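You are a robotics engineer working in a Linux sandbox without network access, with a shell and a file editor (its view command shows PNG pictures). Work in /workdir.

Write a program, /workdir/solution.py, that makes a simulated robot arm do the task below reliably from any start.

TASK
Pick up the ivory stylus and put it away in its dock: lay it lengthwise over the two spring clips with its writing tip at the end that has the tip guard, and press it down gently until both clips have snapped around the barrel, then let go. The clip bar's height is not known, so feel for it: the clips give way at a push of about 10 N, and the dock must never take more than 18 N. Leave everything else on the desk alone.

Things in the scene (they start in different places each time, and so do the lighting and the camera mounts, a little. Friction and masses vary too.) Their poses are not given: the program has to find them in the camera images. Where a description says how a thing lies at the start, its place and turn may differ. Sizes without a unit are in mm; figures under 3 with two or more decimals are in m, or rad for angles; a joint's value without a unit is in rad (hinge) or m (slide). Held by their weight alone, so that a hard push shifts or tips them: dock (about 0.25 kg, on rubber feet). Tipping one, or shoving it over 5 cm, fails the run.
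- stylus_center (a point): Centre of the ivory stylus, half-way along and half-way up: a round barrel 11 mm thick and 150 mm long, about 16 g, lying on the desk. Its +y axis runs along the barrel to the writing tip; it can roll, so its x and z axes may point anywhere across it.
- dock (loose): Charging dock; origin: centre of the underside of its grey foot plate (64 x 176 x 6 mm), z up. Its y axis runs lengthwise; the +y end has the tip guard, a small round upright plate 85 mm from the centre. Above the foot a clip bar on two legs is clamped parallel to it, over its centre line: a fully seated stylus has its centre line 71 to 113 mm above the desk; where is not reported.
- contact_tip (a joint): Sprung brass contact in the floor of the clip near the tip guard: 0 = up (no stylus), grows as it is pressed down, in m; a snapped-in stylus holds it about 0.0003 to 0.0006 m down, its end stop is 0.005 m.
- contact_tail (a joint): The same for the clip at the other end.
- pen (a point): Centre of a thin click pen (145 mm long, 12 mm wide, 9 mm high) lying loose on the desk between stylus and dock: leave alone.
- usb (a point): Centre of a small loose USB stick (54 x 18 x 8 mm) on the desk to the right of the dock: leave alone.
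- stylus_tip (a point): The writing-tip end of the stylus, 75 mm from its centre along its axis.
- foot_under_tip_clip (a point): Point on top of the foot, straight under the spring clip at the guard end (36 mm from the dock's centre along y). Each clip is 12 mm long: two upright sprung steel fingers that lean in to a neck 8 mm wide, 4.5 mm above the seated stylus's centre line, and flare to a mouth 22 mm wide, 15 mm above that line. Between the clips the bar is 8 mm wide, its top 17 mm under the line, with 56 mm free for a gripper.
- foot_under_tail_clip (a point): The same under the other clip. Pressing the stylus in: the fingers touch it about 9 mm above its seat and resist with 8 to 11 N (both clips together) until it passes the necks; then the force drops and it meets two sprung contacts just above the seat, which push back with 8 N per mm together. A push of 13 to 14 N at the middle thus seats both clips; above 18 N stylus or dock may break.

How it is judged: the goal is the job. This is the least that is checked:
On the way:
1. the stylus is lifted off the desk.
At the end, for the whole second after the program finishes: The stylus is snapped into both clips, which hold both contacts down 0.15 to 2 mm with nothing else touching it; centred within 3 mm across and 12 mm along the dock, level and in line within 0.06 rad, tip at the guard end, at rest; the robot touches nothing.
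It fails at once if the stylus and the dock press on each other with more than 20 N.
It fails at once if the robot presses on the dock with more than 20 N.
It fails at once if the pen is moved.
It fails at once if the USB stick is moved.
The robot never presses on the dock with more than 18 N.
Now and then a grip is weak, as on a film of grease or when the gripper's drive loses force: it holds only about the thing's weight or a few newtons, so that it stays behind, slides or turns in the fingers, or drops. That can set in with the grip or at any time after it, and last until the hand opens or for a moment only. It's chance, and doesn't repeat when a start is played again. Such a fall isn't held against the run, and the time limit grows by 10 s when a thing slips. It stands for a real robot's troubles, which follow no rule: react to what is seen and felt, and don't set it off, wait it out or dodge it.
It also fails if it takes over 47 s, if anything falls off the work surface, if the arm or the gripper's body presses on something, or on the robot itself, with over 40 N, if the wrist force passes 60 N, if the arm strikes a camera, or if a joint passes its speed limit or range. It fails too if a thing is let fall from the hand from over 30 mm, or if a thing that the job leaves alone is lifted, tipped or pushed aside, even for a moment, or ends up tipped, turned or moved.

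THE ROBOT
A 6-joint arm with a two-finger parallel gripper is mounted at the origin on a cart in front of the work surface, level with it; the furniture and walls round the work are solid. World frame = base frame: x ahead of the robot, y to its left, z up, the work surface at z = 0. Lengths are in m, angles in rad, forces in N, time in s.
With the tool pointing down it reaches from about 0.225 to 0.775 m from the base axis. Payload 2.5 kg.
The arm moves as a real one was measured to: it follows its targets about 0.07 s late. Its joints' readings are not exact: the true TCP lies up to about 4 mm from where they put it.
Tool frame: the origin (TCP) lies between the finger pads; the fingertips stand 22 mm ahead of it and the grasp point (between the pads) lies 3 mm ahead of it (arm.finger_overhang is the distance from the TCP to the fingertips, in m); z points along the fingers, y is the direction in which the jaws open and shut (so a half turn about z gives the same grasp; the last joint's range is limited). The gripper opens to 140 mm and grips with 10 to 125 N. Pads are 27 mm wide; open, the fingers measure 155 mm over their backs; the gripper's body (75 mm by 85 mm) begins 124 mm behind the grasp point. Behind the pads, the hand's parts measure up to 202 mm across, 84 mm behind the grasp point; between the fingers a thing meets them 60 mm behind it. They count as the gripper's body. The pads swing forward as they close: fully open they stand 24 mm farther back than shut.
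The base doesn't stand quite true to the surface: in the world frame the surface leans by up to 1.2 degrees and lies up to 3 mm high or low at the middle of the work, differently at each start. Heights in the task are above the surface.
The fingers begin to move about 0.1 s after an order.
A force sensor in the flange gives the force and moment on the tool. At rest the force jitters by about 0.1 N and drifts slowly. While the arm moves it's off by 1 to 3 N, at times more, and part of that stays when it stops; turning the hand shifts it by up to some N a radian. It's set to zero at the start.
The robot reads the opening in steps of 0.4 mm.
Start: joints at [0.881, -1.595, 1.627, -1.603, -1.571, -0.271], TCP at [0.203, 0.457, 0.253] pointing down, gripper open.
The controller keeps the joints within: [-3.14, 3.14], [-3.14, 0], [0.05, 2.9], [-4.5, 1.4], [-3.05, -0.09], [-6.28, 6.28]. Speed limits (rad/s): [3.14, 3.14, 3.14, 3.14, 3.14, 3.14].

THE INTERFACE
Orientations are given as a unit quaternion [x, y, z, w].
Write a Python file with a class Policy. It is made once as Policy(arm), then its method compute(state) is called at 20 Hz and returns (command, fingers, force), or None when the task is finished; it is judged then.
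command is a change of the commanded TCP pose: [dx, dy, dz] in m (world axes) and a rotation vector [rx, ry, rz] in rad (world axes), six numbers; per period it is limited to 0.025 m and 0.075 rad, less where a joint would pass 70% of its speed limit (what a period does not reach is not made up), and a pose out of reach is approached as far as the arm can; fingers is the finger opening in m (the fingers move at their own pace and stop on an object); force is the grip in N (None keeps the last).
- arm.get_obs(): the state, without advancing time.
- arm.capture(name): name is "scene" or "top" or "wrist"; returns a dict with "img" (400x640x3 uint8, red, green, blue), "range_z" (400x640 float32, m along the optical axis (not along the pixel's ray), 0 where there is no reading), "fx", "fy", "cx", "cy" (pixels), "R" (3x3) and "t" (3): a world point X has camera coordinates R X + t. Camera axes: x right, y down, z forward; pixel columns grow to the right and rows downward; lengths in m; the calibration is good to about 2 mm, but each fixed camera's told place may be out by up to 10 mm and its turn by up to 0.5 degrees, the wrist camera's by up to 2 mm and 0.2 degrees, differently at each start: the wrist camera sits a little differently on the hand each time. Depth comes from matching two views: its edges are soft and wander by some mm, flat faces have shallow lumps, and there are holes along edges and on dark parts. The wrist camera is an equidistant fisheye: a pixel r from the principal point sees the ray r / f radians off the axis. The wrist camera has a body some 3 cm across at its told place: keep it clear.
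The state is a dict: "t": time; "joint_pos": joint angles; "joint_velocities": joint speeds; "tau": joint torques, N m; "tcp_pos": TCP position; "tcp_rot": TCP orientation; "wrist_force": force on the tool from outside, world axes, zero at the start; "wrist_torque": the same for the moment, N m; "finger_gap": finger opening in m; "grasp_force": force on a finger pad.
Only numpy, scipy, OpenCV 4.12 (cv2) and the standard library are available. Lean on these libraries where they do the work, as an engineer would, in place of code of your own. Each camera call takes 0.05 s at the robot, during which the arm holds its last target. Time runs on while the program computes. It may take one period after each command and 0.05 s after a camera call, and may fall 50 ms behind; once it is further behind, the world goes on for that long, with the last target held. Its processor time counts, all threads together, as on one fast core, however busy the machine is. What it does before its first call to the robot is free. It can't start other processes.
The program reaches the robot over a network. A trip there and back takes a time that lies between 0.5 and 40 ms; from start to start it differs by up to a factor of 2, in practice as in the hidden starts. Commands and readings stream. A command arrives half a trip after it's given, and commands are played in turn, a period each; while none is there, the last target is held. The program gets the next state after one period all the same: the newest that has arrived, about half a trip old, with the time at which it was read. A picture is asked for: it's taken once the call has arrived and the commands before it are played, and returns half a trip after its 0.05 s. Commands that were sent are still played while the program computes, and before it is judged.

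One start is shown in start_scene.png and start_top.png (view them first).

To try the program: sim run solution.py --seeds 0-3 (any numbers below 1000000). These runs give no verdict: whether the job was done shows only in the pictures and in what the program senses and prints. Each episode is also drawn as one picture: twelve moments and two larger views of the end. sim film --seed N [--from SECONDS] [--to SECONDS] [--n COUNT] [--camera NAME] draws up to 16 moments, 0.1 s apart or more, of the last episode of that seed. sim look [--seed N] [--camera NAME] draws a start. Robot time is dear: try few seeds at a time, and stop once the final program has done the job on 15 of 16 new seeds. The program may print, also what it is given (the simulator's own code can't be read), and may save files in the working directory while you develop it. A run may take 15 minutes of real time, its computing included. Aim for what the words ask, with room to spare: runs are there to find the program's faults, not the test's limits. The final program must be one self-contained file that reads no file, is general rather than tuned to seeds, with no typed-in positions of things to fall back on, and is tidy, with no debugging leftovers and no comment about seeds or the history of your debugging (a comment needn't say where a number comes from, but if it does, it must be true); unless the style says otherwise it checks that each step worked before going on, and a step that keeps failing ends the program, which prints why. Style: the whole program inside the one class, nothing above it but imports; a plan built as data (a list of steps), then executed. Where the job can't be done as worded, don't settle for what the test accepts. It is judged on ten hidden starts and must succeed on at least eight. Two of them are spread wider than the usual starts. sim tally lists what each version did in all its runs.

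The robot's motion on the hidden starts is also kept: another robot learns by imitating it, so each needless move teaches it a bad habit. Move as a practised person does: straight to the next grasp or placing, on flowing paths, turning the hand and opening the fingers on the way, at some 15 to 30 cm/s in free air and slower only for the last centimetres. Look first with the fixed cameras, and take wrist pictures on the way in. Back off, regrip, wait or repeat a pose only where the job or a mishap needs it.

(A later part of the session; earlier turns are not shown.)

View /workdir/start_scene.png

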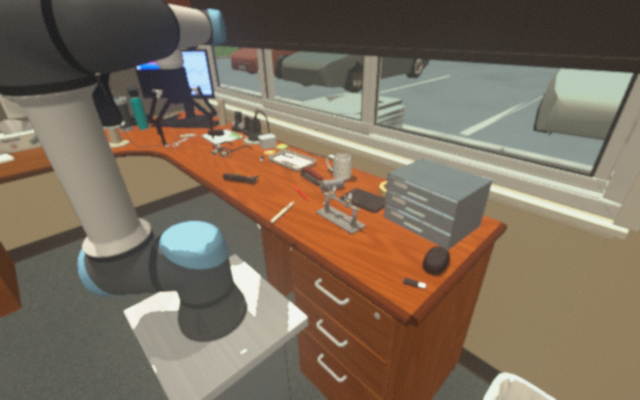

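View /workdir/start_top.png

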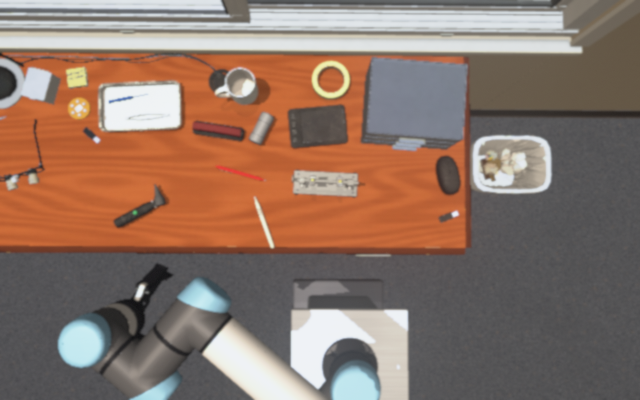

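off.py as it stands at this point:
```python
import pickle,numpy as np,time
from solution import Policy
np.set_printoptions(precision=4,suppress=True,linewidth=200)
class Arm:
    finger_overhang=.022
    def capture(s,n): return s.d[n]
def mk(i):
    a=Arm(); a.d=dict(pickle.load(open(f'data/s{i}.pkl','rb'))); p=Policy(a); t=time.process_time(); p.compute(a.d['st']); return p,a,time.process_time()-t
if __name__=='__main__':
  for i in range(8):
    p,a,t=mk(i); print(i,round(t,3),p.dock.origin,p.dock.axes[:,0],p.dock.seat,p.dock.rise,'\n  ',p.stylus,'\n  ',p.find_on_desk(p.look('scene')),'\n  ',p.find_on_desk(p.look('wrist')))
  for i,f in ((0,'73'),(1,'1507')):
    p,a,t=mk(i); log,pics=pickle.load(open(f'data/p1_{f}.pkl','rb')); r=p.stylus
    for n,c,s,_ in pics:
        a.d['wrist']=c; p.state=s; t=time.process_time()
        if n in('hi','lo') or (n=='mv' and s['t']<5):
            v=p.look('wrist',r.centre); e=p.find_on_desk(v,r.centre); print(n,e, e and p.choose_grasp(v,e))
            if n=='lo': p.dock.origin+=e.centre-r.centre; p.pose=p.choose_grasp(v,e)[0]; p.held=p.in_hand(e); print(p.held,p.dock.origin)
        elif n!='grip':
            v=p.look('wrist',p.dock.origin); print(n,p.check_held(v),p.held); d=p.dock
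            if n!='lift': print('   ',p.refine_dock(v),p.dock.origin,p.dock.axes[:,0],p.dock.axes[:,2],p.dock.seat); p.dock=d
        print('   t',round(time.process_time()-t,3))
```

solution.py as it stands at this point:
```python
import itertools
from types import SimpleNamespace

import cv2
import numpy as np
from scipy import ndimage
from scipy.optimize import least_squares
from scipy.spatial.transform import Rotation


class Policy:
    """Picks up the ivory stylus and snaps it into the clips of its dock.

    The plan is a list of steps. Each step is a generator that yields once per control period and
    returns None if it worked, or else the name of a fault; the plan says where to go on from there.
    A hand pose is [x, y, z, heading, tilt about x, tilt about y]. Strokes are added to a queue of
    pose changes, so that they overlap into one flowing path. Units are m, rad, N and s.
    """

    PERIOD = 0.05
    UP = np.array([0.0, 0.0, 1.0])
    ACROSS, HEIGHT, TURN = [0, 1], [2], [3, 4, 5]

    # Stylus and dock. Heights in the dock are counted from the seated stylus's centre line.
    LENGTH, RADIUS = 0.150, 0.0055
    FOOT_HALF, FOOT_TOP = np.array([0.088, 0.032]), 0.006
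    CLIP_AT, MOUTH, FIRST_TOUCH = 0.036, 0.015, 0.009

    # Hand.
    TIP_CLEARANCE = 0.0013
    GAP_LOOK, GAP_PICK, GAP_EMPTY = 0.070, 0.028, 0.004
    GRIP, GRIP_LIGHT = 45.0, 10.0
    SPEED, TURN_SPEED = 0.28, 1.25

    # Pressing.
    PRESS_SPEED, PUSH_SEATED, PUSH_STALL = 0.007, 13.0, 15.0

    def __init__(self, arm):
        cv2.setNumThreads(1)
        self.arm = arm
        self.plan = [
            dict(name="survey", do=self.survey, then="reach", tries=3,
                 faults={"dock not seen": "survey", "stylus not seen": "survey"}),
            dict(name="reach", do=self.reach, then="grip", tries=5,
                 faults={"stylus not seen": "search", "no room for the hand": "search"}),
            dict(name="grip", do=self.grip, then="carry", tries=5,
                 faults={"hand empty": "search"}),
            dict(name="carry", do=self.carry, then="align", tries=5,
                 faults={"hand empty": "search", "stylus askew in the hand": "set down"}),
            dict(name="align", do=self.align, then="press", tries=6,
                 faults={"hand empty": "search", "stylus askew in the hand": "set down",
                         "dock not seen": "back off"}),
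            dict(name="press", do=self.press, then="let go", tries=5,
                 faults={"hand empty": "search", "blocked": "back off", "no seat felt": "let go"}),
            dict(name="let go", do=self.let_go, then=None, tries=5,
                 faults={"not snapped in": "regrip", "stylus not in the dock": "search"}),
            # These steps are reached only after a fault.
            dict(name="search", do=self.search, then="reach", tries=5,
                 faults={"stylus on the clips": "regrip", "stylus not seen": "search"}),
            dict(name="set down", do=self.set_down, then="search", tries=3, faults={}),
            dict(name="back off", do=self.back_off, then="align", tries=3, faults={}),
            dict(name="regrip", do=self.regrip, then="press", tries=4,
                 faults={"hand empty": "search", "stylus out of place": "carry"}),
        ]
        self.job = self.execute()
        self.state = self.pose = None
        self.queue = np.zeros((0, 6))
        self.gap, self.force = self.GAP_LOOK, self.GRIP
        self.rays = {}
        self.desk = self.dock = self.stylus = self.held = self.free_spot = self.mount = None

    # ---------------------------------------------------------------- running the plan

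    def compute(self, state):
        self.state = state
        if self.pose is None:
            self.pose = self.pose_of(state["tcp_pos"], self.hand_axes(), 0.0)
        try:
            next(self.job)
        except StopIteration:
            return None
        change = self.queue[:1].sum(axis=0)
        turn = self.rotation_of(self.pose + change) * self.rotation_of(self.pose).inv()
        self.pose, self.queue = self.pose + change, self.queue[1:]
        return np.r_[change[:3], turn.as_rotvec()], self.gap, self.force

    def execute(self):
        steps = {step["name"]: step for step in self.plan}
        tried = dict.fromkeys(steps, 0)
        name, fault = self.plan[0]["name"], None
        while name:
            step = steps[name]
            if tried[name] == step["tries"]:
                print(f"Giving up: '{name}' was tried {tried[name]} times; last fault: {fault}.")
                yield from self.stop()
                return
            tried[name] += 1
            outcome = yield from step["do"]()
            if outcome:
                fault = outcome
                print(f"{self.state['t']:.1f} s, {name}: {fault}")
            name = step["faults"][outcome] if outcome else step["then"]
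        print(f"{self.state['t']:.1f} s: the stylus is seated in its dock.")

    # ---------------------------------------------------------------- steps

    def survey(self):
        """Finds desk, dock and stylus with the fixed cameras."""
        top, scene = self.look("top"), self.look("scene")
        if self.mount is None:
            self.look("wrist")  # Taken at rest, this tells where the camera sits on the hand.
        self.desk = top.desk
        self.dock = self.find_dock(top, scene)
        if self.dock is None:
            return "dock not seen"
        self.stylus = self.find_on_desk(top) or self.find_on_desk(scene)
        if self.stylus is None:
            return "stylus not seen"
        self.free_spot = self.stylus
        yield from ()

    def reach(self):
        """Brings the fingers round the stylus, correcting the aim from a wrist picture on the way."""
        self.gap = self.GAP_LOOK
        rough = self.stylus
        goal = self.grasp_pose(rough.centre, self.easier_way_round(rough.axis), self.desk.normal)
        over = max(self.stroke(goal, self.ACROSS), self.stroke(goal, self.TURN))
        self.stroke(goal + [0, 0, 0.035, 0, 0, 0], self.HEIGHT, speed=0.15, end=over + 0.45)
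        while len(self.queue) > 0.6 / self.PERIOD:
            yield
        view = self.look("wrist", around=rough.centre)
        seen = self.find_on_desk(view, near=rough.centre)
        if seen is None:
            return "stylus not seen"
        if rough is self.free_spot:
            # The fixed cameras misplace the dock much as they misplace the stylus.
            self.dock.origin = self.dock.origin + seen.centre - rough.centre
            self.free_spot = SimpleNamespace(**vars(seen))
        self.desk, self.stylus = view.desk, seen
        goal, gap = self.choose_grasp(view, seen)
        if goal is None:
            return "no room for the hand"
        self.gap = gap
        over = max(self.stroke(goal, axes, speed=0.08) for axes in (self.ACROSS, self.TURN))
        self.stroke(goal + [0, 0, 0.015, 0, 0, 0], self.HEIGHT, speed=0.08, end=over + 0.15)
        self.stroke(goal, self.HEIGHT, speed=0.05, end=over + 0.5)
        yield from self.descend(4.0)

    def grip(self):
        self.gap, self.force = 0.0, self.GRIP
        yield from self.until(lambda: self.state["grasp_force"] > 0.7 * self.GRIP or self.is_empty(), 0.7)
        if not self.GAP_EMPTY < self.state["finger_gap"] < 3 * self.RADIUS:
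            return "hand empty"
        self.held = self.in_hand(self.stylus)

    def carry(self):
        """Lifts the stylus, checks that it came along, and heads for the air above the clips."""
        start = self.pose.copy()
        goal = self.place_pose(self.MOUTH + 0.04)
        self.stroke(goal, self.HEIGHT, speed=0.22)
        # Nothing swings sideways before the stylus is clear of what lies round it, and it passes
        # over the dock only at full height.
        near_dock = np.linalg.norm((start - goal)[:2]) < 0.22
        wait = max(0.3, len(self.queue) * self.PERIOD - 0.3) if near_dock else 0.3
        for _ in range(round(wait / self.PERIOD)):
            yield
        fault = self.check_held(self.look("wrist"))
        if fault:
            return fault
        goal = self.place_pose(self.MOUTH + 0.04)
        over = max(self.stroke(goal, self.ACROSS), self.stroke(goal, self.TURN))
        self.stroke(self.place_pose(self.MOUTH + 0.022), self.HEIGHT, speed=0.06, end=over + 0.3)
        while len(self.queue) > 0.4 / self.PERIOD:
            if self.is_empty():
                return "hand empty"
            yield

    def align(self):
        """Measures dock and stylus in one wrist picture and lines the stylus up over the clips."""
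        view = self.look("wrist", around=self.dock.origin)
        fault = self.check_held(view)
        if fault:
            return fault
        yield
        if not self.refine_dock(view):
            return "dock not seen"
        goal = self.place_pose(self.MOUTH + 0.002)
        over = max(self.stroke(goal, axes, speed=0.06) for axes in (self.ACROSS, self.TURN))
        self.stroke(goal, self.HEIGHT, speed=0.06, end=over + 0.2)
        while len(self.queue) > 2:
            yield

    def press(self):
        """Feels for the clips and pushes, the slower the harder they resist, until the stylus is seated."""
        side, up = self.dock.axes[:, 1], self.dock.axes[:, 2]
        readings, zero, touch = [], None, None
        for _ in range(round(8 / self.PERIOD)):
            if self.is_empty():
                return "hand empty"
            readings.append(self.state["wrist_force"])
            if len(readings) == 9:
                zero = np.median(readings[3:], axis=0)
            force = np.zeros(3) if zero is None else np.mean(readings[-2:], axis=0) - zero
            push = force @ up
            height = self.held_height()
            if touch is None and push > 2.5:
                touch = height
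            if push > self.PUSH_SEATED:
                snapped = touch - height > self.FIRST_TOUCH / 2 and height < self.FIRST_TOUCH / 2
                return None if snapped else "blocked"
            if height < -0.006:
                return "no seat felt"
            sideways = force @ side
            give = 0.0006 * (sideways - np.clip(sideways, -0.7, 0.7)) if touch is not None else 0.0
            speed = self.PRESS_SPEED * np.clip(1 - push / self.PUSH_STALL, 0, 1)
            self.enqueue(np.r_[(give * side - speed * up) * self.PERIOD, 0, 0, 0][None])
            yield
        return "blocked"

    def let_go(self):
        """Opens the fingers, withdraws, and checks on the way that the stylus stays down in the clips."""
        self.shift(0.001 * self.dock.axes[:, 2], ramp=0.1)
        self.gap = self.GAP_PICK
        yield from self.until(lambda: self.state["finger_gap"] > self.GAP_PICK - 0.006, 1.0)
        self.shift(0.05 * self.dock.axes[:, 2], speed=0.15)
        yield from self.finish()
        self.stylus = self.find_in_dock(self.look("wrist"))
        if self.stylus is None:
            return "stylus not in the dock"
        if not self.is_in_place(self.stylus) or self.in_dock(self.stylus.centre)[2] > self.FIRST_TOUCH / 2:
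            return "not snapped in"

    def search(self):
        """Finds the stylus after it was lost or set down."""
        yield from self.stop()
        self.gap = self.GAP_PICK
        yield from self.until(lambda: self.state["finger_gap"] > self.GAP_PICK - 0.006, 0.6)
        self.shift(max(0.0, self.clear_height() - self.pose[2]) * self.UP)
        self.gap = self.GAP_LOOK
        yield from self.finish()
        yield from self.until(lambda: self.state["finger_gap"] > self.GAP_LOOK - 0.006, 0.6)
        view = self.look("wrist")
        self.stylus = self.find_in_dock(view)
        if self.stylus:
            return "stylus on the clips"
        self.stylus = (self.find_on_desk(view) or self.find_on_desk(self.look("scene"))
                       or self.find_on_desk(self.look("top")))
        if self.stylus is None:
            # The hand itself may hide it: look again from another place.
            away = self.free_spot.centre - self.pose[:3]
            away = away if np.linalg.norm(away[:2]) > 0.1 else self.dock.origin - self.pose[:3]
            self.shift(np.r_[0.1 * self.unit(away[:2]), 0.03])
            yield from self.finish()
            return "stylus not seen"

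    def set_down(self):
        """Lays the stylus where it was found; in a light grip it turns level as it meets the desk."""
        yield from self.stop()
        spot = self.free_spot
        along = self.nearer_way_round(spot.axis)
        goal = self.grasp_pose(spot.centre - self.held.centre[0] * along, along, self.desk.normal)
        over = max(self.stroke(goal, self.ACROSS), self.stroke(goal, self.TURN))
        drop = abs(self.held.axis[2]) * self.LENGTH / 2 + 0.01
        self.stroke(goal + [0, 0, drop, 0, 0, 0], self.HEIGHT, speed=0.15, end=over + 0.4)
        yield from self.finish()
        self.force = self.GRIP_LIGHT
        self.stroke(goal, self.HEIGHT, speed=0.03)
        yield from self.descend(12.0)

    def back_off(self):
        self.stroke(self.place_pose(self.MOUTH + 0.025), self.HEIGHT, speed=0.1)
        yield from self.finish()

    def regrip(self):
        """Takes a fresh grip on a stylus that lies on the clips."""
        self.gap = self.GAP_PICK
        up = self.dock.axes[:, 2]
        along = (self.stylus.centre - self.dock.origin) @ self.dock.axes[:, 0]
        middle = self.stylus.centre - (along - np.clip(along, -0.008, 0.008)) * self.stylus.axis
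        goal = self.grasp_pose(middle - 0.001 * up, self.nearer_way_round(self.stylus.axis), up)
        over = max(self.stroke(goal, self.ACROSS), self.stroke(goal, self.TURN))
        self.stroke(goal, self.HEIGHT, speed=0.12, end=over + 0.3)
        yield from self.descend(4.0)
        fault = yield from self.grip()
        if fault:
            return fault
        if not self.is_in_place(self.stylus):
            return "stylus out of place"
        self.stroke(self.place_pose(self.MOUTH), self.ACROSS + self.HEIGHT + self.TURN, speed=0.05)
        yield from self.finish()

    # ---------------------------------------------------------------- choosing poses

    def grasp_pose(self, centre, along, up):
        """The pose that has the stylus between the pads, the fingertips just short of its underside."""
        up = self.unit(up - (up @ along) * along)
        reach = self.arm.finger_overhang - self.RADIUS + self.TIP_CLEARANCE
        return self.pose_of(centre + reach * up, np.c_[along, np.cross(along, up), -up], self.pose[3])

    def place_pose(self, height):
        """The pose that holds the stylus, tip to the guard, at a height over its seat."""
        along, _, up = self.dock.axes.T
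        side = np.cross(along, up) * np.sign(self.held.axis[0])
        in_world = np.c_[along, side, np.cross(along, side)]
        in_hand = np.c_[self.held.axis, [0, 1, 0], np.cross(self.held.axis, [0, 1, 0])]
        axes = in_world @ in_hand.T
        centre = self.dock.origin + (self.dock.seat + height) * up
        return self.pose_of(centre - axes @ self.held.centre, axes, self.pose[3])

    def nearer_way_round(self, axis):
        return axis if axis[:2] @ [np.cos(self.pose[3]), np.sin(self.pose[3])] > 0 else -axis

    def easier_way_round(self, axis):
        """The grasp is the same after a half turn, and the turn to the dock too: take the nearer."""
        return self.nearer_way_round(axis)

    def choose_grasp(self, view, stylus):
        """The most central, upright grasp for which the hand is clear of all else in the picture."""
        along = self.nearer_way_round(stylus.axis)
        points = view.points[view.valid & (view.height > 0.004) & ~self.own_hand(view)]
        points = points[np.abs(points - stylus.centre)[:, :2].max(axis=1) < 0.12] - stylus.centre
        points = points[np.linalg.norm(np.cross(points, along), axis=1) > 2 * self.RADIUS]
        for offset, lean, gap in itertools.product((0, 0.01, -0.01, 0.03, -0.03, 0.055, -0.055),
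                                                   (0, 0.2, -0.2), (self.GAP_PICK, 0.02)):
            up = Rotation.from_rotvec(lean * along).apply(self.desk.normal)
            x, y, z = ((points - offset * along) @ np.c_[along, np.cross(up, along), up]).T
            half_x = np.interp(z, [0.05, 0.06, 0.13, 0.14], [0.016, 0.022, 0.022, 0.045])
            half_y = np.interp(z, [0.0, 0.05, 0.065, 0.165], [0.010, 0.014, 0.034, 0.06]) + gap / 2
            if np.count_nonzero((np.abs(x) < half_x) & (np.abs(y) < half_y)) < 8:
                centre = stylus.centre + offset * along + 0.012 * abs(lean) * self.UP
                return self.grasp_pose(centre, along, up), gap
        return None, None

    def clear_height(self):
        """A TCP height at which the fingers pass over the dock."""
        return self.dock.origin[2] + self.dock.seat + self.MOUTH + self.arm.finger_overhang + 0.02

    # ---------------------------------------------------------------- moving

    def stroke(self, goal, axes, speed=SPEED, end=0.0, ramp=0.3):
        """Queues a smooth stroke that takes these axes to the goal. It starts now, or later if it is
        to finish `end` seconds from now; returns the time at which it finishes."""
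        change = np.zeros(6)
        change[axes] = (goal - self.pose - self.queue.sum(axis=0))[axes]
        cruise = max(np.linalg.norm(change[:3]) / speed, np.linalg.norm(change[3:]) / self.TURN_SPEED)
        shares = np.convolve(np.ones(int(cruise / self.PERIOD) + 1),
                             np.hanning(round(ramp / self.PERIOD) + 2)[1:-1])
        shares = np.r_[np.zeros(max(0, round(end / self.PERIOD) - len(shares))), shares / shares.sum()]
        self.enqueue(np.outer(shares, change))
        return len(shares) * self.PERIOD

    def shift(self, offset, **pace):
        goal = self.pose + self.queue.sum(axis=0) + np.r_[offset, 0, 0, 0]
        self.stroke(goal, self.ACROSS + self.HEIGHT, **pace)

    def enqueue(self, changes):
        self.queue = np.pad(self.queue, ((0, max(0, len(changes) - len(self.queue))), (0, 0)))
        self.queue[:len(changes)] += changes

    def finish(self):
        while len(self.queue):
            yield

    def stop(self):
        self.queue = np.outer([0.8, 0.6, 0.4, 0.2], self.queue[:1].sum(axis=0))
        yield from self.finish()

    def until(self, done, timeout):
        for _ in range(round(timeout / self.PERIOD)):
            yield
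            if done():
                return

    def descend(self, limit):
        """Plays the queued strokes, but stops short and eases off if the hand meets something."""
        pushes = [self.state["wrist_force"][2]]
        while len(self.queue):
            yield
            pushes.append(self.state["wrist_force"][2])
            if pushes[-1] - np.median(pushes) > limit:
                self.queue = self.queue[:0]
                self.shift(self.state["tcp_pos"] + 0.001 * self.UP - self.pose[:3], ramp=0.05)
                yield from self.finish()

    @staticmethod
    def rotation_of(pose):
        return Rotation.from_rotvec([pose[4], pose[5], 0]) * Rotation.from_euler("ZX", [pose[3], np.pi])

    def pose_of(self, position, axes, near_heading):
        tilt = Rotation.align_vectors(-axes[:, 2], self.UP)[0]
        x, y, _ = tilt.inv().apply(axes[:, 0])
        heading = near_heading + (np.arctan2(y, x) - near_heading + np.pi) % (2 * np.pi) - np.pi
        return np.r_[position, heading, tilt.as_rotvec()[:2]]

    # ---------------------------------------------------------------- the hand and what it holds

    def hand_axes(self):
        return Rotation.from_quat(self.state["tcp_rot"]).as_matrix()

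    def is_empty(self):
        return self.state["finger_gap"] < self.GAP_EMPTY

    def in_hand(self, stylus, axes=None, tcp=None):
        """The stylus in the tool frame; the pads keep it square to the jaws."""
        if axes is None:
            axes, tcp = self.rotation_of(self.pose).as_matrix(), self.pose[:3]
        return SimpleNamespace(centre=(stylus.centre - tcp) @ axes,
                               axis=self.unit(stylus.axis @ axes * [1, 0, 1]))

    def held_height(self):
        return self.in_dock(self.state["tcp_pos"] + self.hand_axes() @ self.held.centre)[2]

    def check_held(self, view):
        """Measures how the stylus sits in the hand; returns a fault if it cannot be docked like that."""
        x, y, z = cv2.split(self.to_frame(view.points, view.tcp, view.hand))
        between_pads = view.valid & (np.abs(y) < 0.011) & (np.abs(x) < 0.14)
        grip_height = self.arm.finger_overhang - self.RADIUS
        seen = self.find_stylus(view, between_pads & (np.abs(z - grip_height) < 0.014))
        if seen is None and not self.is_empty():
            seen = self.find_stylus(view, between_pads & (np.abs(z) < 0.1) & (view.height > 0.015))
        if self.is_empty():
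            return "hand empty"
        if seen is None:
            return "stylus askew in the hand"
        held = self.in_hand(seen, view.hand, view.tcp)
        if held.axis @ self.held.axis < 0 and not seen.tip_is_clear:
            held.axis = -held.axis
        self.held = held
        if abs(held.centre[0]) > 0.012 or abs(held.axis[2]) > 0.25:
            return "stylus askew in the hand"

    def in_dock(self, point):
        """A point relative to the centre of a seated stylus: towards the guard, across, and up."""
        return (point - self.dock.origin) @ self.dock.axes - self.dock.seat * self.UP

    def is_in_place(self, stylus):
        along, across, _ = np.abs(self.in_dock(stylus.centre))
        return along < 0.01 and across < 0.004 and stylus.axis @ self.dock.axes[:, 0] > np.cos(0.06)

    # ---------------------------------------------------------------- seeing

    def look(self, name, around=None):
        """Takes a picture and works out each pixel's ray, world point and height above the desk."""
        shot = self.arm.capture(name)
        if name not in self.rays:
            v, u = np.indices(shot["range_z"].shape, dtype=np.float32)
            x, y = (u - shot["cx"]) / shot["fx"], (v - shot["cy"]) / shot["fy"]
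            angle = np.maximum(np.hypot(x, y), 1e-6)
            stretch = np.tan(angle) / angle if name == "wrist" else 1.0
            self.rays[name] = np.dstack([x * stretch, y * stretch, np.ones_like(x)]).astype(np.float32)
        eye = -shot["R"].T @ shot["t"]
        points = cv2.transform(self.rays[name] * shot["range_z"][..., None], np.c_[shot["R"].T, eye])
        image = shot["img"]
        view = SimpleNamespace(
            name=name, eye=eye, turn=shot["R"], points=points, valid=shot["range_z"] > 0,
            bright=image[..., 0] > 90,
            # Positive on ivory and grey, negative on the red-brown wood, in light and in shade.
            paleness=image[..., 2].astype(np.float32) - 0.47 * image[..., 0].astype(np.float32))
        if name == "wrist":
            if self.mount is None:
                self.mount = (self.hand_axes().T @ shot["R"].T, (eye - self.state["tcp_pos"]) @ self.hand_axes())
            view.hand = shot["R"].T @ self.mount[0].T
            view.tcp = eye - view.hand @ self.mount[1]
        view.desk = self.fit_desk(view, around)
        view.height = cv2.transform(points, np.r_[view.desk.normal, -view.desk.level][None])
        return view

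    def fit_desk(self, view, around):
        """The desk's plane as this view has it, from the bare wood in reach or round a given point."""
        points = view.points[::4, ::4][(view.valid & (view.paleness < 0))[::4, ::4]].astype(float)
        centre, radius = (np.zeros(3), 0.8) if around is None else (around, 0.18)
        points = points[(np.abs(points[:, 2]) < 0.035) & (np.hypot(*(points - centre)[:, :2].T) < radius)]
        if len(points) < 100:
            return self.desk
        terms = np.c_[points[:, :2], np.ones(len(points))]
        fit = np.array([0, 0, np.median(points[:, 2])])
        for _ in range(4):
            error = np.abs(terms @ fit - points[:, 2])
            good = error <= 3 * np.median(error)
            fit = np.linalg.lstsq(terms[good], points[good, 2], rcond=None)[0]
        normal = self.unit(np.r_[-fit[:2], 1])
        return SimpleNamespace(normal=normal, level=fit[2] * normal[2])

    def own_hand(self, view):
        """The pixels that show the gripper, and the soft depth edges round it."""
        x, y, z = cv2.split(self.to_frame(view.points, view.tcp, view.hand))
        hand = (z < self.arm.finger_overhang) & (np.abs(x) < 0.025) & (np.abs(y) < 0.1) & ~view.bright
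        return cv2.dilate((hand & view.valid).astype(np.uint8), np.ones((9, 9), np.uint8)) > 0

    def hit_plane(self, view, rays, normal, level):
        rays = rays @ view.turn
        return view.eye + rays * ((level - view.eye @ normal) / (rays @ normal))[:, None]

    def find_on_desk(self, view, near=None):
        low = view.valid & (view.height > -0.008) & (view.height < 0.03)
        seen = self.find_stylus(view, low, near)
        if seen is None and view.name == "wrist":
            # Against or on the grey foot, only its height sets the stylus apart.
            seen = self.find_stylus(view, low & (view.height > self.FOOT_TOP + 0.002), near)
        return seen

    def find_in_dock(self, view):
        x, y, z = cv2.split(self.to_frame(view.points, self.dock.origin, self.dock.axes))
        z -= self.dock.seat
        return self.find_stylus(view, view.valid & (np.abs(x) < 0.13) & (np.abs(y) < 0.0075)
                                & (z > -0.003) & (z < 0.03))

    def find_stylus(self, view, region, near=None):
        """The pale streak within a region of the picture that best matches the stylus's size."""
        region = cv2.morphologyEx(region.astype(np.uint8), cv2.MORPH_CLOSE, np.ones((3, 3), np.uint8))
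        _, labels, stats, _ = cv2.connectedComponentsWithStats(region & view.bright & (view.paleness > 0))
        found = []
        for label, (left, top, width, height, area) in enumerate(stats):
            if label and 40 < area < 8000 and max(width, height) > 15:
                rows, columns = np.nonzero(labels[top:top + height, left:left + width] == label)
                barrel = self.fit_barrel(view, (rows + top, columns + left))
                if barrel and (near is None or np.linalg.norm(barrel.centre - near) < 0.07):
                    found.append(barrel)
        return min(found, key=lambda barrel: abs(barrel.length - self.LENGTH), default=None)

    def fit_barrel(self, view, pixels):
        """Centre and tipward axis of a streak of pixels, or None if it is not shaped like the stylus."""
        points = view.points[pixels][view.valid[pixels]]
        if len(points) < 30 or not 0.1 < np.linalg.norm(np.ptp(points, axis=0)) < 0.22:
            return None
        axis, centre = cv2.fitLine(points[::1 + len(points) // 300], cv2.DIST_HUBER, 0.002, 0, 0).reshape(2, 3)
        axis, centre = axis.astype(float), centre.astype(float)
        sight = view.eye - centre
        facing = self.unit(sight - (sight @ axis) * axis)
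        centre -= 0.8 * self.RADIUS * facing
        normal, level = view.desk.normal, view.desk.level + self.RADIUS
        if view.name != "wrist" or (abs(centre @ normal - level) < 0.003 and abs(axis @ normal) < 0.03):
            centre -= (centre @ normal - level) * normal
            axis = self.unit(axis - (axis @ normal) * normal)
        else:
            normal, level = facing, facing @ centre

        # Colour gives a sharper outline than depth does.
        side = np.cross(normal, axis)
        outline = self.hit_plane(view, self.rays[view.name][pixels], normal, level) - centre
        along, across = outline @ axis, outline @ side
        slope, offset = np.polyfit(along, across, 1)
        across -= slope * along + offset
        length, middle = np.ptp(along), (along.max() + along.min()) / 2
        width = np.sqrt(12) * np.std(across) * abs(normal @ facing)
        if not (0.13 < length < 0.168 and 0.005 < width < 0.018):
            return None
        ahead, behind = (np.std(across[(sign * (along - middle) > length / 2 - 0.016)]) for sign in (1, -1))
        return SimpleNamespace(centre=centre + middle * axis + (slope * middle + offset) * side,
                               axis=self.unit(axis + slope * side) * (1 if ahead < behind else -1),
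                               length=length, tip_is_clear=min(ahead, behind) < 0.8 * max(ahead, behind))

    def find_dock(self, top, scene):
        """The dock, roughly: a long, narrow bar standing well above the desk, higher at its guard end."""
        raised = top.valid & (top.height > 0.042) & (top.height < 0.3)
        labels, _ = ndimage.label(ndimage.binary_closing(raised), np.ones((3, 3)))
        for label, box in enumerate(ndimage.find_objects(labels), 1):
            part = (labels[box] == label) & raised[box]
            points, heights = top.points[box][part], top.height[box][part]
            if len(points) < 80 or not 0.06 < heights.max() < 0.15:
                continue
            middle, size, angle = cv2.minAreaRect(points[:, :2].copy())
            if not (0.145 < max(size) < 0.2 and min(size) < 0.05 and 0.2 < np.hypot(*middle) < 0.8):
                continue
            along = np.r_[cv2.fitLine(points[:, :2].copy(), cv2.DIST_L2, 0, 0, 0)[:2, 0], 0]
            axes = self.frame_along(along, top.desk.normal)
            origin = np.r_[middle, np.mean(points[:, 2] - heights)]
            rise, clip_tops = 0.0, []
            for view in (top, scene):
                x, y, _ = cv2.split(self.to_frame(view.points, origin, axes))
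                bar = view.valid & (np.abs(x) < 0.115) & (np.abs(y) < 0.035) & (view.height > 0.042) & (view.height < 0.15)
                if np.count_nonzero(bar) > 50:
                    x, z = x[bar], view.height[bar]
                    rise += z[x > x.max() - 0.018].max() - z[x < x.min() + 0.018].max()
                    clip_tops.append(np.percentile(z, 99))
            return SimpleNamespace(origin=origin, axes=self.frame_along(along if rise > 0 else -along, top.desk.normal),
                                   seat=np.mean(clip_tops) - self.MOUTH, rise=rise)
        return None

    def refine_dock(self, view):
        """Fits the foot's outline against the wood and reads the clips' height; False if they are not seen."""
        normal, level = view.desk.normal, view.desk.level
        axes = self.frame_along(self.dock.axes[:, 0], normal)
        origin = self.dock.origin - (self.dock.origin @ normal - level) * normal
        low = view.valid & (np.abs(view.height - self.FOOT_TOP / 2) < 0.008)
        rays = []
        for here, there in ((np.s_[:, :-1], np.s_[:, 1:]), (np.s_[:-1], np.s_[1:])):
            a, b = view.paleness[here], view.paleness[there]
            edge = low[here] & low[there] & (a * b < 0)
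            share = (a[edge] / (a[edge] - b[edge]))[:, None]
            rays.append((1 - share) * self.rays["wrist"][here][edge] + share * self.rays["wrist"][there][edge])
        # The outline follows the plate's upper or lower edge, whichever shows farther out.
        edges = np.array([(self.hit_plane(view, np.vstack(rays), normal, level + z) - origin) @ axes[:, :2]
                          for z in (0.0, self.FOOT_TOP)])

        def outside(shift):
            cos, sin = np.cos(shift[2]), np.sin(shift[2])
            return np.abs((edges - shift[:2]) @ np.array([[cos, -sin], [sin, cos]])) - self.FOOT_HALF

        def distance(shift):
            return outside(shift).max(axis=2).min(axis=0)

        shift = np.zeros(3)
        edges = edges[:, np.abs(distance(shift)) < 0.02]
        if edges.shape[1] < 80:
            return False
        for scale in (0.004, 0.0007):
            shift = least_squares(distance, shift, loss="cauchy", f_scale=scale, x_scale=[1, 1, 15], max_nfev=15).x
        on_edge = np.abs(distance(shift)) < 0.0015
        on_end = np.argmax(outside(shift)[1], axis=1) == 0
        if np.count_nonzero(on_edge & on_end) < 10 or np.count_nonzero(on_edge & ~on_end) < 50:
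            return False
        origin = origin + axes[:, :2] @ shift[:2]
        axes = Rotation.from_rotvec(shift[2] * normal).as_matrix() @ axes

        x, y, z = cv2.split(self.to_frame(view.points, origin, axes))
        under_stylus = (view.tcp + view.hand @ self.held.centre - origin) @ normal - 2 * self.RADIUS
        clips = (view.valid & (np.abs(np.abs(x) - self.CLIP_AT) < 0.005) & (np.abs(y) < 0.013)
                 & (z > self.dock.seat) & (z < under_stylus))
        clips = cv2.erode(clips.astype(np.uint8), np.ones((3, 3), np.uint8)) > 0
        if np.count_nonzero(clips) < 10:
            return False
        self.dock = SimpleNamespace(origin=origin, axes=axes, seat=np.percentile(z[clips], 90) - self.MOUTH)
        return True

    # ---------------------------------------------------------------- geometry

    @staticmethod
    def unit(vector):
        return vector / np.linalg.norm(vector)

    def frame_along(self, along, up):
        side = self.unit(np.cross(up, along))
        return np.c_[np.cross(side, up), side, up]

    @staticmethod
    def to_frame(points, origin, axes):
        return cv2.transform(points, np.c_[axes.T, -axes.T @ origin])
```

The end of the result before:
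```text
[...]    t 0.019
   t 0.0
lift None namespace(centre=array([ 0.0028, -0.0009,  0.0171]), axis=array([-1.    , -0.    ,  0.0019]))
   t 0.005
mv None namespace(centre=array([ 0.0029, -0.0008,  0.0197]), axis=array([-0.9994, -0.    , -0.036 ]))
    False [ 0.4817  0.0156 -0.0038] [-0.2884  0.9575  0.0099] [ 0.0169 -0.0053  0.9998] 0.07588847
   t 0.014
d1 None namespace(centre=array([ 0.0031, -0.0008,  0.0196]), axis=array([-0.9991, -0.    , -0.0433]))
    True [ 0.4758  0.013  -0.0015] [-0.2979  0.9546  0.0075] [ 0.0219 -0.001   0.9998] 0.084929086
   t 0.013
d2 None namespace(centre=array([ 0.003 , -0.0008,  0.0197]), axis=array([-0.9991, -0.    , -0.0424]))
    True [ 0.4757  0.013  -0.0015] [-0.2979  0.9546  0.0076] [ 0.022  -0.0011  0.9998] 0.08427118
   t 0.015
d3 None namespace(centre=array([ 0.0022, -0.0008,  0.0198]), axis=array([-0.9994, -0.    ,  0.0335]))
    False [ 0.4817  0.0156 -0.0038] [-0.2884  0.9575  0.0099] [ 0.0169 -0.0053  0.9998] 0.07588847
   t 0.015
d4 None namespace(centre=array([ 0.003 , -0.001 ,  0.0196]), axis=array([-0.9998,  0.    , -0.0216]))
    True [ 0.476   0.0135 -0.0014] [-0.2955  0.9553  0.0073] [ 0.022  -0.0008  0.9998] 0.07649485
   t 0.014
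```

```bash
cd /workdir; python3 - <<'E'
s=open('solution.py').read()
def rep(a,b,n=1):
    global s
    assert s.count(a)==n,(a,s.count(a)); s=s.replace(a,b)
rep('''    def easier_way_round(self, axis):
        """The grasp is the same after a half turn, and the turn to the dock too: take the nearer."""
        return self.nearer_way_round(axis)

''','')
rep('easier_way_round','nearer_way_round')
rep('''        hand = (z < self.arm.finger_overhang) & (np.abs(x) < 0.025) & (np.abs(y) < 0.1) & ~view.bright
''','''        hand = (z < self.arm.finger_overhang + 0.004) & (np.abs(x) < 0.05) & (np.abs(y) < 0.11)
''')
rep('''                    rise += z[x > x.max() - 0.018].max() - z[x < x.min() + 0.018].max()
                    clip_tops.append(np.percentile(z, 99))''','''                    clip_tops.append(np.percentile(z, 99) + 0.008)  # Thin parts read low from afar.
                    high = z > clip_tops[-1] - 0.025
                    x = x - np.mean(np.percentile(x, [2, 98]))
                    print(view.name, np.count_nonzero(high & (x > 0.062)) , np.count_nonzero(high & (x < -0.062)))
                    rise += np.count_nonzero(high & (x > 0.062)) - np.count_nonzero(high & (x < -0.062))''')
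rep('''            bright=image[..., 0] > 90,
''','''            red=image[..., 0],
''')
rep("region & view.bright & (view.paleness > 0)","region & (view.red > 90) & (view.paleness > 0)")
rep('''        axis, centre = cv2.fitLine(points[::1 + len(points) // 300], cv2.DIST_HUBER, 0.002, 0, 0).reshape(2, 3)
        axis, centre = axis.astype(float), centre.astype(float)
''','''        if np.percentile(view.red[pixels], 75) < 135 or not 0.225 < np.hypot(*points[:, :2].mean(axis=0)) < 0.775:
            return None
        points = points[::1 + len(points) // 400]
        for _ in range(2):
            axis, centre = cv2.fitLine(points, cv2.DIST_HUBER, 0.002, 0, 0).reshape(2, 3).astype(float)
            # The second fit leaves out the ends, since the taper would tilt it.
            along = points @ axis
            points = points[np.abs(along - (along.max() + along.min()) / 2) < 0.33 * np.ptp(along)]
            if len(points) < 10:
                return None
''')
open('solution.py','w').write(s)
E
OPENBLAS_NUM_THREADS=1 python3 off.py | grep -v '  t '; python3 -c "
import pickle;log,_=pickle.load(open('data/p1_1507.pkl','rb'))
from scipy.spatial.transform import Rotation as R
import numpy as np
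for s in log[::50]: x=R.from_quat(s['tcp_rot']).as_matrix()[:,0];print(s['joint_pos'][[0,5]],np.arctan2(x[1],x[0]),np.arctan2(s['tcp_pos'][1],s['tcp_pos'][0]))"
```

```text
top 0 1
scene 15 0
0 0.039 [ 0.4434 -0.0553  0.0045] [0.3309 0.9436 0.0104] 0.10319944 14.0 
   namespace(centre=array([0.5379, 0.2899, 0.0138]), axis=array([0.4906, 0.8713, 0.0092]), length=np.float64(0.15132315516804606), tip_is_clear=np.True_) 
   None 
   namespace(centre=array([0.5278, 0.2815, 0.0062]), axis=array([0.4951, 0.8688, 0.0039]), length=np.float64(0.15040569858305922), tip_is_clear=np.True_)
top 1 2
scene 0 9
1 0.032 [ 0.4712  0.0313 -0.008 ] [-0.2884  0.9575  0.0099] 0.08388847 -10.0 
   namespace(centre=array([0.3806, 0.3466, 0.0006]), axis=array([ 0.9859, -0.1663, -0.0175]), length=np.float64(0.15217334666882282), tip_is_clear=np.True_) 
   namespace(centre=array([0.3912, 0.3357, 0.0064]), axis=array([ 0.9874, -0.1581, -0.0114]), length=np.float64(0.15060892570020198), tip_is_clear=np.True_) 
   namespace(centre=array([0.3844, 0.3279, 0.0048]), axis=array([ 0.9836, -0.179 , -0.0206]), length=np.float64(0.14860563254025144), tip_is_clear=np.True_)
top 0 0
scene 15 0
2 0.03 [ 0.5306 -0.0927  0.0005] [0.2768 0.9608 0.018 ] 0.09541929 15.0 
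   namespace(centre=array([0.4776, 0.3113, 0.0127]), axis=array([-0.7926, -0.6096, -0.0145]), length=np.float64(0.15367158617380122), tip_is_clear=np.True_) 
   namespace(centre=array([0.4658, 0.3159, 0.0113]), axis=array([0.7822, 0.6227, 0.0206]), length=np.float64(0.15687028902285555), tip_is_clear=np.False_) 
   namespace(centre=array([0.4653, 0.2995, 0.0053]), axis=array([-0.8006, -0.5992, -0.0066]), length=np.float64(0.15056668088011443), tip_is_clear=np.True_)
top 1 3
scene 0 10
3 0.033 [0.4302 0.0079 0.0028] [-0.0569  0.9984 -0.0009] 0.07328305 -12.0 
   namespace(centre=array([0.5136, 0.3667, 0.0099]), axis=array([0.836 , 0.5485, 0.0148]), length=np.float64(0.15184968443493943), tip_is_clear=np.True_) 
   None 
   namespace(centre=array([0.5124, 0.3681, 0.0016]), axis=array([0.8431, 0.5376, 0.013 ]), length=np.float64(0.14966457719392628), tip_is_clear=np.True_)
top 0 0
scene 19 0
4 0.034 [ 0.4998  0.0945 -0.0103] [ 0.3304  0.9438 -0.007 ] 0.09387131 19.0 
   namespace(centre=array([ 0.5195,  0.4644, -0.006 ]), axis=array([-0.9998,  0.0146,  0.0142]), length=np.float64(0.14998374187237062), tip_is_clear=np.True_) 
   namespace(centre=array([0.5207, 0.4654, 0.0075]), axis=array([-0.9995, -0.027 ,  0.0139]), length=np.float64(0.15316446211195778), tip_is_clear=np.False_) 
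   namespace(centre=array([0.5232, 0.4545, 0.0008]), axis=array([-0.9998,  0.0135,  0.017 ]), length=np.float64(0.15302665522650083), tip_is_clear=np.True_)
top 1 0
scene 14 0
5 0.036 [ 0.509  -0.043  -0.0069] [0.1381 0.9903 0.0169] 0.07188155 15.0 
   namespace(centre=array([0.4736, 0.3653, 0.0057]), axis=array([-0.1058, -0.9942, -0.017 ]), length=np.float64(0.14972310732216984), tip_is_clear=np.True_) 
   namespace(centre=array([0.4724, 0.3724, 0.0078]), axis=array([-0.1255, -0.992 , -0.015 ]), length=np.float64(0.15789075589518187), tip_is_clear=np.True_) 
   namespace(centre=array([0.4728, 0.3592, 0.0034]), axis=array([-0.1102, -0.9938, -0.0133]), length=np.float64(0.14986045818973243), tip_is_clear=np.True_)
top 0 1
scene 15 0
6 0.034 [ 0.4614 -0.0253  0.0074] [ 0.1009  0.9949 -0.0025] 0.11092393 14.0 
   namespace(centre=array([0.4955, 0.4016, 0.0119]), axis=array([-0.5237,  0.8519,  0.0044]), length=np.float64(0.15098937316298222), tip_is_clear=np.True_) 
   None 
   namespace(centre=array([0.4951, 0.3988, 0.0065]), axis=array([-0.5108,  0.8596,  0.01  ]), length=np.float64(0.15137681314325688), tip_is_clear=np.True_)
top 0 1
scene 16 0
7 0.038 [ 0.4893  0.018  -0.0008] [0.1764 0.9841 0.0197] 0.08144434 15.0 
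   namespace(centre=array([0.4541, 0.208 , 0.0074]), axis=array([-0.8362,  0.5484, -0.0051]), length=np.float64(0.150981798540685), tip_is_clear=np.True_) 
   namespace(centre=array([0.45  , 0.209 , 0.0076]), axis=array([-0.8444,  0.5357,  0.0059]), length=np.float64(0.14622503284639543), tip_is_clear=np.False_) 
   namespace(centre=array([0.4467, 0.2015, 0.0068]), axis=array([-0.8277,  0.5611,  0.0018]), length=np.float64(0.15338337284664066), tip_is_clear=np.True_)
top 0 1
scene 15 0
mv namespace(centre=array([0.5286, 0.2846, 0.0069]), axis=array([0.4966, 0.868 , 0.0053]), length=np.float64(0.15071218628211408), tip_is_clear=np.True_) (array([0.5286, 0.2845, 0.0247, 1.0511, 0.0084, 0.004 ]), 0.028)
mv None None
hi namespace(centre=array([0.5291, 0.2864, 0.0081]), axis=array([0.4961, 0.8683, 0.0061]), length=np.float64(0.1512965887732878), tip_is_clear=np.True_) (array([0.5291, 0.2862, 0.0259, 1.0518, 0.0091, 0.0036]), 0.028)
mv namespace(centre=array([0.5293, 0.2869, 0.0079]), axis=array([0.4974, 0.8675, 0.0061]), length=np.float64(0.15089849305323744), tip_is_clear=np.True_) (array([0.5294, 0.2867, 0.0257, 1.0502, 0.0091, 0.0036]), 0.028)
lo namespace(centre=array([0.5293, 0.2866, 0.0082]), axis=array([0.498 , 0.8672, 0.0062]), length=np.float64(0.15155616707102545), tip_is_clear=np.True_) (array([0.5294, 0.2864, 0.026 , 1.0496, 0.0092, 0.0036]), 0.028)
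namespace(centre=array([-0.    , -0.    ,  0.0178]), axis=array([1., 0., 0.])) [ 0.4348 -0.0586 -0.0011]
lift None namespace(centre=array([-0.0007,  0.0011,  0.0172]), axis=array([ 0.9999, -0.    ,  0.0117]))
mv None namespace(centre=array([-0.0008,  0.0011,  0.0173]), axis=array([ 0.9999, -0.    ,  0.0103]))
    False [ 0.4348 -0.0586 -0.0011] [0.3309 0.9436 0.0104] [ 0.0021 -0.0117  0.9999] 0.10319944
d1 None namespace(centre=array([-0.0008,  0.0011,  0.0172]), axis=array([ 1.    , -0.    ,  0.0075]))
    True [ 0.4335 -0.0549 -0.001 ] [0.3437 0.939  0.0114] [ 0.0081 -0.0151  0.9999] 0.10466818
d2 None namespace(centre=array([-0.0007,  0.001 ,  0.0172]), axis=array([ 0.9999, -0.    ,  0.0125]))
    True [ 0.4336 -0.055  -0.0009] [0.3417 0.9397 0.0116] [ 0.0077 -0.0152  0.9999] 0.10635111
d3 None namespace(centre=array([-0.0006,  0.0011,  0.017 ]), axis=array([ 0.9999, -0.    ,  0.015 ]))
    True [ 0.4337 -0.0549 -0.0009] [0.3425 0.9395 0.0122] [ 0.0078 -0.0158  0.9998] 0.10544942
d4 None namespace(centre=array([-0.0009,  0.0011,  0.0171]), axis=array([ 1.    , -0.    ,  0.0054]))
    True [ 0.4336 -0.0545 -0.0008] [0.3434 0.9391 0.0124] [ 0.007  -0.0157  0.9999] 0.105089046
top 1 2
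scene 0 9
mv None None
mv None None
hi namespace(centre=array([0.39  , 0.3313, 0.005 ]), axis=array([ 0.9838, -0.1779, -0.02  ]), length=np.float64(0.14970021079586585), tip_is_clear=np.True_) (array([ 0.3904,  0.3312,  0.0228, -0.1789,  0.0057,  0.0193]), 0.028)
mv namespace(centre=array([0.3906, 0.3312, 0.0048]), axis=array([ 0.9842, -0.1756, -0.0206]), length=np.float64(0.1496424140385847), tip_is_clear=np.True_) (array([ 0.3909,  0.331 ,  0.0226, -0.1766,  0.0058,  0.0199]), 0.028)
lo namespace(centre=array([0.3911, 0.331 , 0.0049]), axis=array([ 0.9842, -0.1758, -0.0197]), length=np.float64(0.14974633898094236), tip_is_clear=np.True_) (array([ 0.3915,  0.3309,  0.0227, -0.1768,  0.0057,  0.019 ]), 0.028)
namespace(centre=array([-0.    ,  0.    ,  0.0178]), axis=array([ 1.,  0., -0.])) [ 0.4817  0.0156 -0.0038]
lift None namespace(centre=array([ 0.0031, -0.0009,  0.0168]), axis=array([-1.    , -0.    , -0.0067]))
mv None namespace(centre=array([ 0.0032, -0.0008,  0.0193]), axis=array([-0.999 , -0.    , -0.0458]))
    False [ 0.4817  0.0156 -0.0038] [-0.2884  0.9575  0.0099] [ 0.0169 -0.0053  0.9998] 0.08388847
d1 None namespace(centre=array([ 0.0033, -0.0008,  0.0193]), axis=array([-0.9989, -0.    , -0.047 ]))
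    True [ 0.4758  0.013  -0.0015] [-0.2979  0.9546  0.0075] [ 0.0219 -0.001   0.9998] 0.084929086
d2 None namespace(centre=array([ 0.003 , -0.0008,  0.0195]), axis=array([-0.9992, -0.    , -0.0406]))
    True [ 0.4757  0.013  -0.0015] [-0.2979  0.9546  0.0076] [ 0.022  -0.0011  0.9998] 0.084278576
d3 None namespace(centre=array([ 0.0028, -0.0008,  0.0193]), axis=array([-0.9999, -0.    ,  0.015 ]))
    False [ 0.4817  0.0156 -0.0038] [-0.2884  0.9575  0.0099] [ 0.0169 -0.0053  0.9998] 0.08388847
d4 None namespace(centre=array([ 0.0034, -0.001 ,  0.0192]), axis=array([-0.9995,  0.    , -0.0311]))
    False [ 0.4817  0.0156 -0.0038] [-0.2884  0.9575  0.0099] [ 0.0169 -0.0053  0.9998] 0.08388847
[ 0.880704 -0.271296] 1.1520000000258332 1.1520112931569824
[ 0.473532 -2.4879  ] 2.9613838229867557 0.7449303260572603
[ 0.429264 -2.534412] 2.9636296745082205 0.6999422967943316
[ 0.429288 -2.534424] 2.9636699204567263 0.6999052985497672
[-0.06948  -2.199324] 2.1297558225573336 0.22623942939469915
[-0.222504 -2.084724] 1.8621713819522263 0.06580051883159968
```

```bash
cd /workdir; python3 - <<'E'
s=open('solution.py').read()
def rep(a,b,n=1):
    global s
    assert s.count(a)==n,(a,s.count(a)); s=s.replace(a,b)
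rep("""                    print(view.name, np.count_nonzero(high & (x > 0.062)) , np.count_nonzero(high & (x < -0.062)))
""","")
rep(", rise=rise)",")")
rep('''            held.axis = -held.axis
''','''            held.axis = -held.axis
        if np.linalg.norm(held.axis - self.held.axis) < 0.02:
            held.axis = self.held.axis  # Lumps in the depth tilt the fit by nearly as much.
''')
rep('''    def pose_of(self, position, axes, near_heading):
''','''    def pose_of(self, position, axes):
        """The pose with these tool axes, by the shortest turn that the last joint's range allows."""
''')
rep('''        heading = near_heading + (np.arctan2(y, x) - near_heading + np.pi) % (2 * np.pi) - np.pi
''','''        heading = np.arctan2(y, x)
        if self.pose is not None:
            turn = (heading - self.pose[3] + np.pi) % (2 * np.pi) - np.pi
            swing = np.arctan2(position[1], position[0]) - np.arctan2(self.pose[1], self.pose[0])
            last_joint = self.state["joint_pos"][5] + swing - turn
            heading = self.pose[3] + turn + (2 * np.pi * np.sign(last_joint) if abs(last_joint) > 5.9 else 0)
''')
rep("self.hand_axes(), 0.0)","self.hand_axes())")
rep("-up], self.pose[3])","-up])")
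rep("axes, self.pose[3])","axes)")
open('solution.py','w').write(s)
E
cat > hook.py <<'E'

Base = Policy
import pickle, time
np.set_printoptions(precision=4,suppress=True,linewidth=200)
class Rec:
    def __init__(s,arm,o): s.arm=arm; s.o=o; s.finger_overhang=arm.finger_overhang
    def capture(s,n):
        c=s.arm.capture(n); s.o.pics.append((n,s.o.cur,c,s.o.state)); return c
class Policy(Base):
    def __init__(s,arm):
        s.pics=[]; s.log=[]; s.cur=''; s.t0=0; s.inj=0; s.count={}
        super().__init__(Rec(arm,s))
        def wrap(name,f):
            def g():
                s.cur=name; s.t0=s.state['t']; s.count[name]=s.count.get(name,0)+1
                r=yield from f()
                s.note(name); return r
            return g
        for st in s.plan: st['do']=wrap(st['name'],st['do'])
    def note(s,n):
        t=round(s.state['t'],2)
        if n=='survey' and s.dock: s.d0=s.dock
        if n=='grip': print(t,'grip gap',s.state['finger_gap'])
        if n=='align': print(t,'align held',s.held.centre*1e3,s.held.axis,'dock err',(s.dock.origin-s.d0.origin)*1e3,'seat',round(s.dock.seat,4),round(s.d0.seat,4))
        if n=='press': print(t,'press h',round(s.held_height()*1e3,1))
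        if n=='let go' and s.stylus: print(t,'final',s.in_dock(s.stylus.centre)*1e3,s.stylus.axis@s.dock.axes)
    def compute(s,st):
        r=super().compute(st)
        s.log.append(dict(st,step=s.cur,pose=s.pose.copy(),h=s.held_height() if s.held else 0,axes=s.dock and s.dock.axes))
        if r is None:
            k='%d'%(time.time_ns()//1000%10**8); print('LOG',k); pickle.dump((s.log,s.pics),open('/workdir/data/r%s.pkl'%k,'wb'))
            return None
        r=list(r)
        if INJECT and s.cur==INJECT[0] and s.count[s.cur]==1 and st['t']-s.t0>INJECT[1] and s.inj<INJECT[2]:
            s.inj+=1; r[1]=INJECT[3]
        return tuple(r)
E
cat > go.sh <<'E'
#!/bin/bash
# go.sh seeds [inject]
(cat solution.py; echo "INJECT=${2:-None}"; cat hook.py) > dev.py
sim run dev.py --seeds $1 | tee last.txt
awk '/^seed [0-9]+:/{s=$2; sub(":","",s)} /LOG/{print "mv data/r"$2".pkl data/run"s".pkl"}' last.txt | sh
E
chmod +x go.sh; ./go.sh 0-3
```

```text
seed 0: ran (11.18 s)
  peaks (forces smoothed over 0.04 s; joint_speed as a share of its limit): {'wrist_N': 13.16, 'joint_speed': 0.39}
  printed:
    2.95 grip gap 0.007391
    5.35 align held [ 0.6175  1.0824 16.3476] [ 1. -0. -0.] dock err [-1.2099  3.1046  0.3106] seat 0.1065 0.1032
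    9.0 press h -0.8
    9.8 final [-0.6889 -0.2821  0.3829] [ 1.     -0.0006  0.0035]
    9.8 s: the stylus is seated in its dock.
    LOG 87593560
seed 1: ran (11.17 s)
  peaks (forces smoothed over 0.04 s; joint_speed as a share of its limit): {'wrist_N': 13.28, 'joint_speed': 0.58}
  printed:
    2.76 grip gap 0.007391
    5.58 align held [ 0.8147 -0.8754 16.7501] [ 1. -0. -0.] dock err [-0.3448 -4.9322  2.3021] seat 0.0835 0.0839
    8.93 press h 0.5
    9.78 final [0.1686 0.0518 1.7987] [ 0.9999 -0.0053  0.0093]
    9.8 s: the stylus is seated in its dock.
    LOG 88241683
seed 2: ran (12.23 s)
  peaks (forces smoothed over 0.04 s; joint_speed as a share of its limit): {'wrist_N': 8.41, 'joint_speed': 0.39}
  printed:
    2.77 grip gap 0.007391
    6.01 align held [ 0.0078  1.1864 16.8818] [-1.  0. -0.] dock err [-3.5468 13.2864  1.6416] seat 0.0955 0.0954
    10.06 press h -6.2
    10.1 s, press: no seat felt
    10.86 final [-0.7126  0.5395  1.8562] [ 1.     -0.0023  0.0047]
    10.9 s: the stylus is seated in its dock.
    LOG 98194916
seed 3: ran (11.56 s)
  peaks (forces smoothed over 0.04 s; joint_speed as a share of its limit): {'wrist_N': 8.72, 'joint_speed': 0.56}
  printed:
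    2.76 grip gap 0.007391
    5.27 align held [-0.1233  0.4815 16.479 ] [1. 0. 0.] dock err [ 0.8036 -3.3612 -1.8968] seat 0.0762 0.0733
    9.37 press h -6.0
    9.4 s, press: no seat felt
    10.17 final [0.29   0.1167 2.8756] [1.     0.0004 0.0009]
    10.2 s: the stylus is seated in its dock.
    LOG 95473620
seed 0 drawn, picture: /workdir/pics/film_14_0.png
seed 1 drawn, picture: /workdir/pics/film_14_1.png
seed 2 drawn, picture: /workdir/pics/film_14_2.png
seed 3 drawn, picture: /workdir/pics/film_14_3.png
4 run
```

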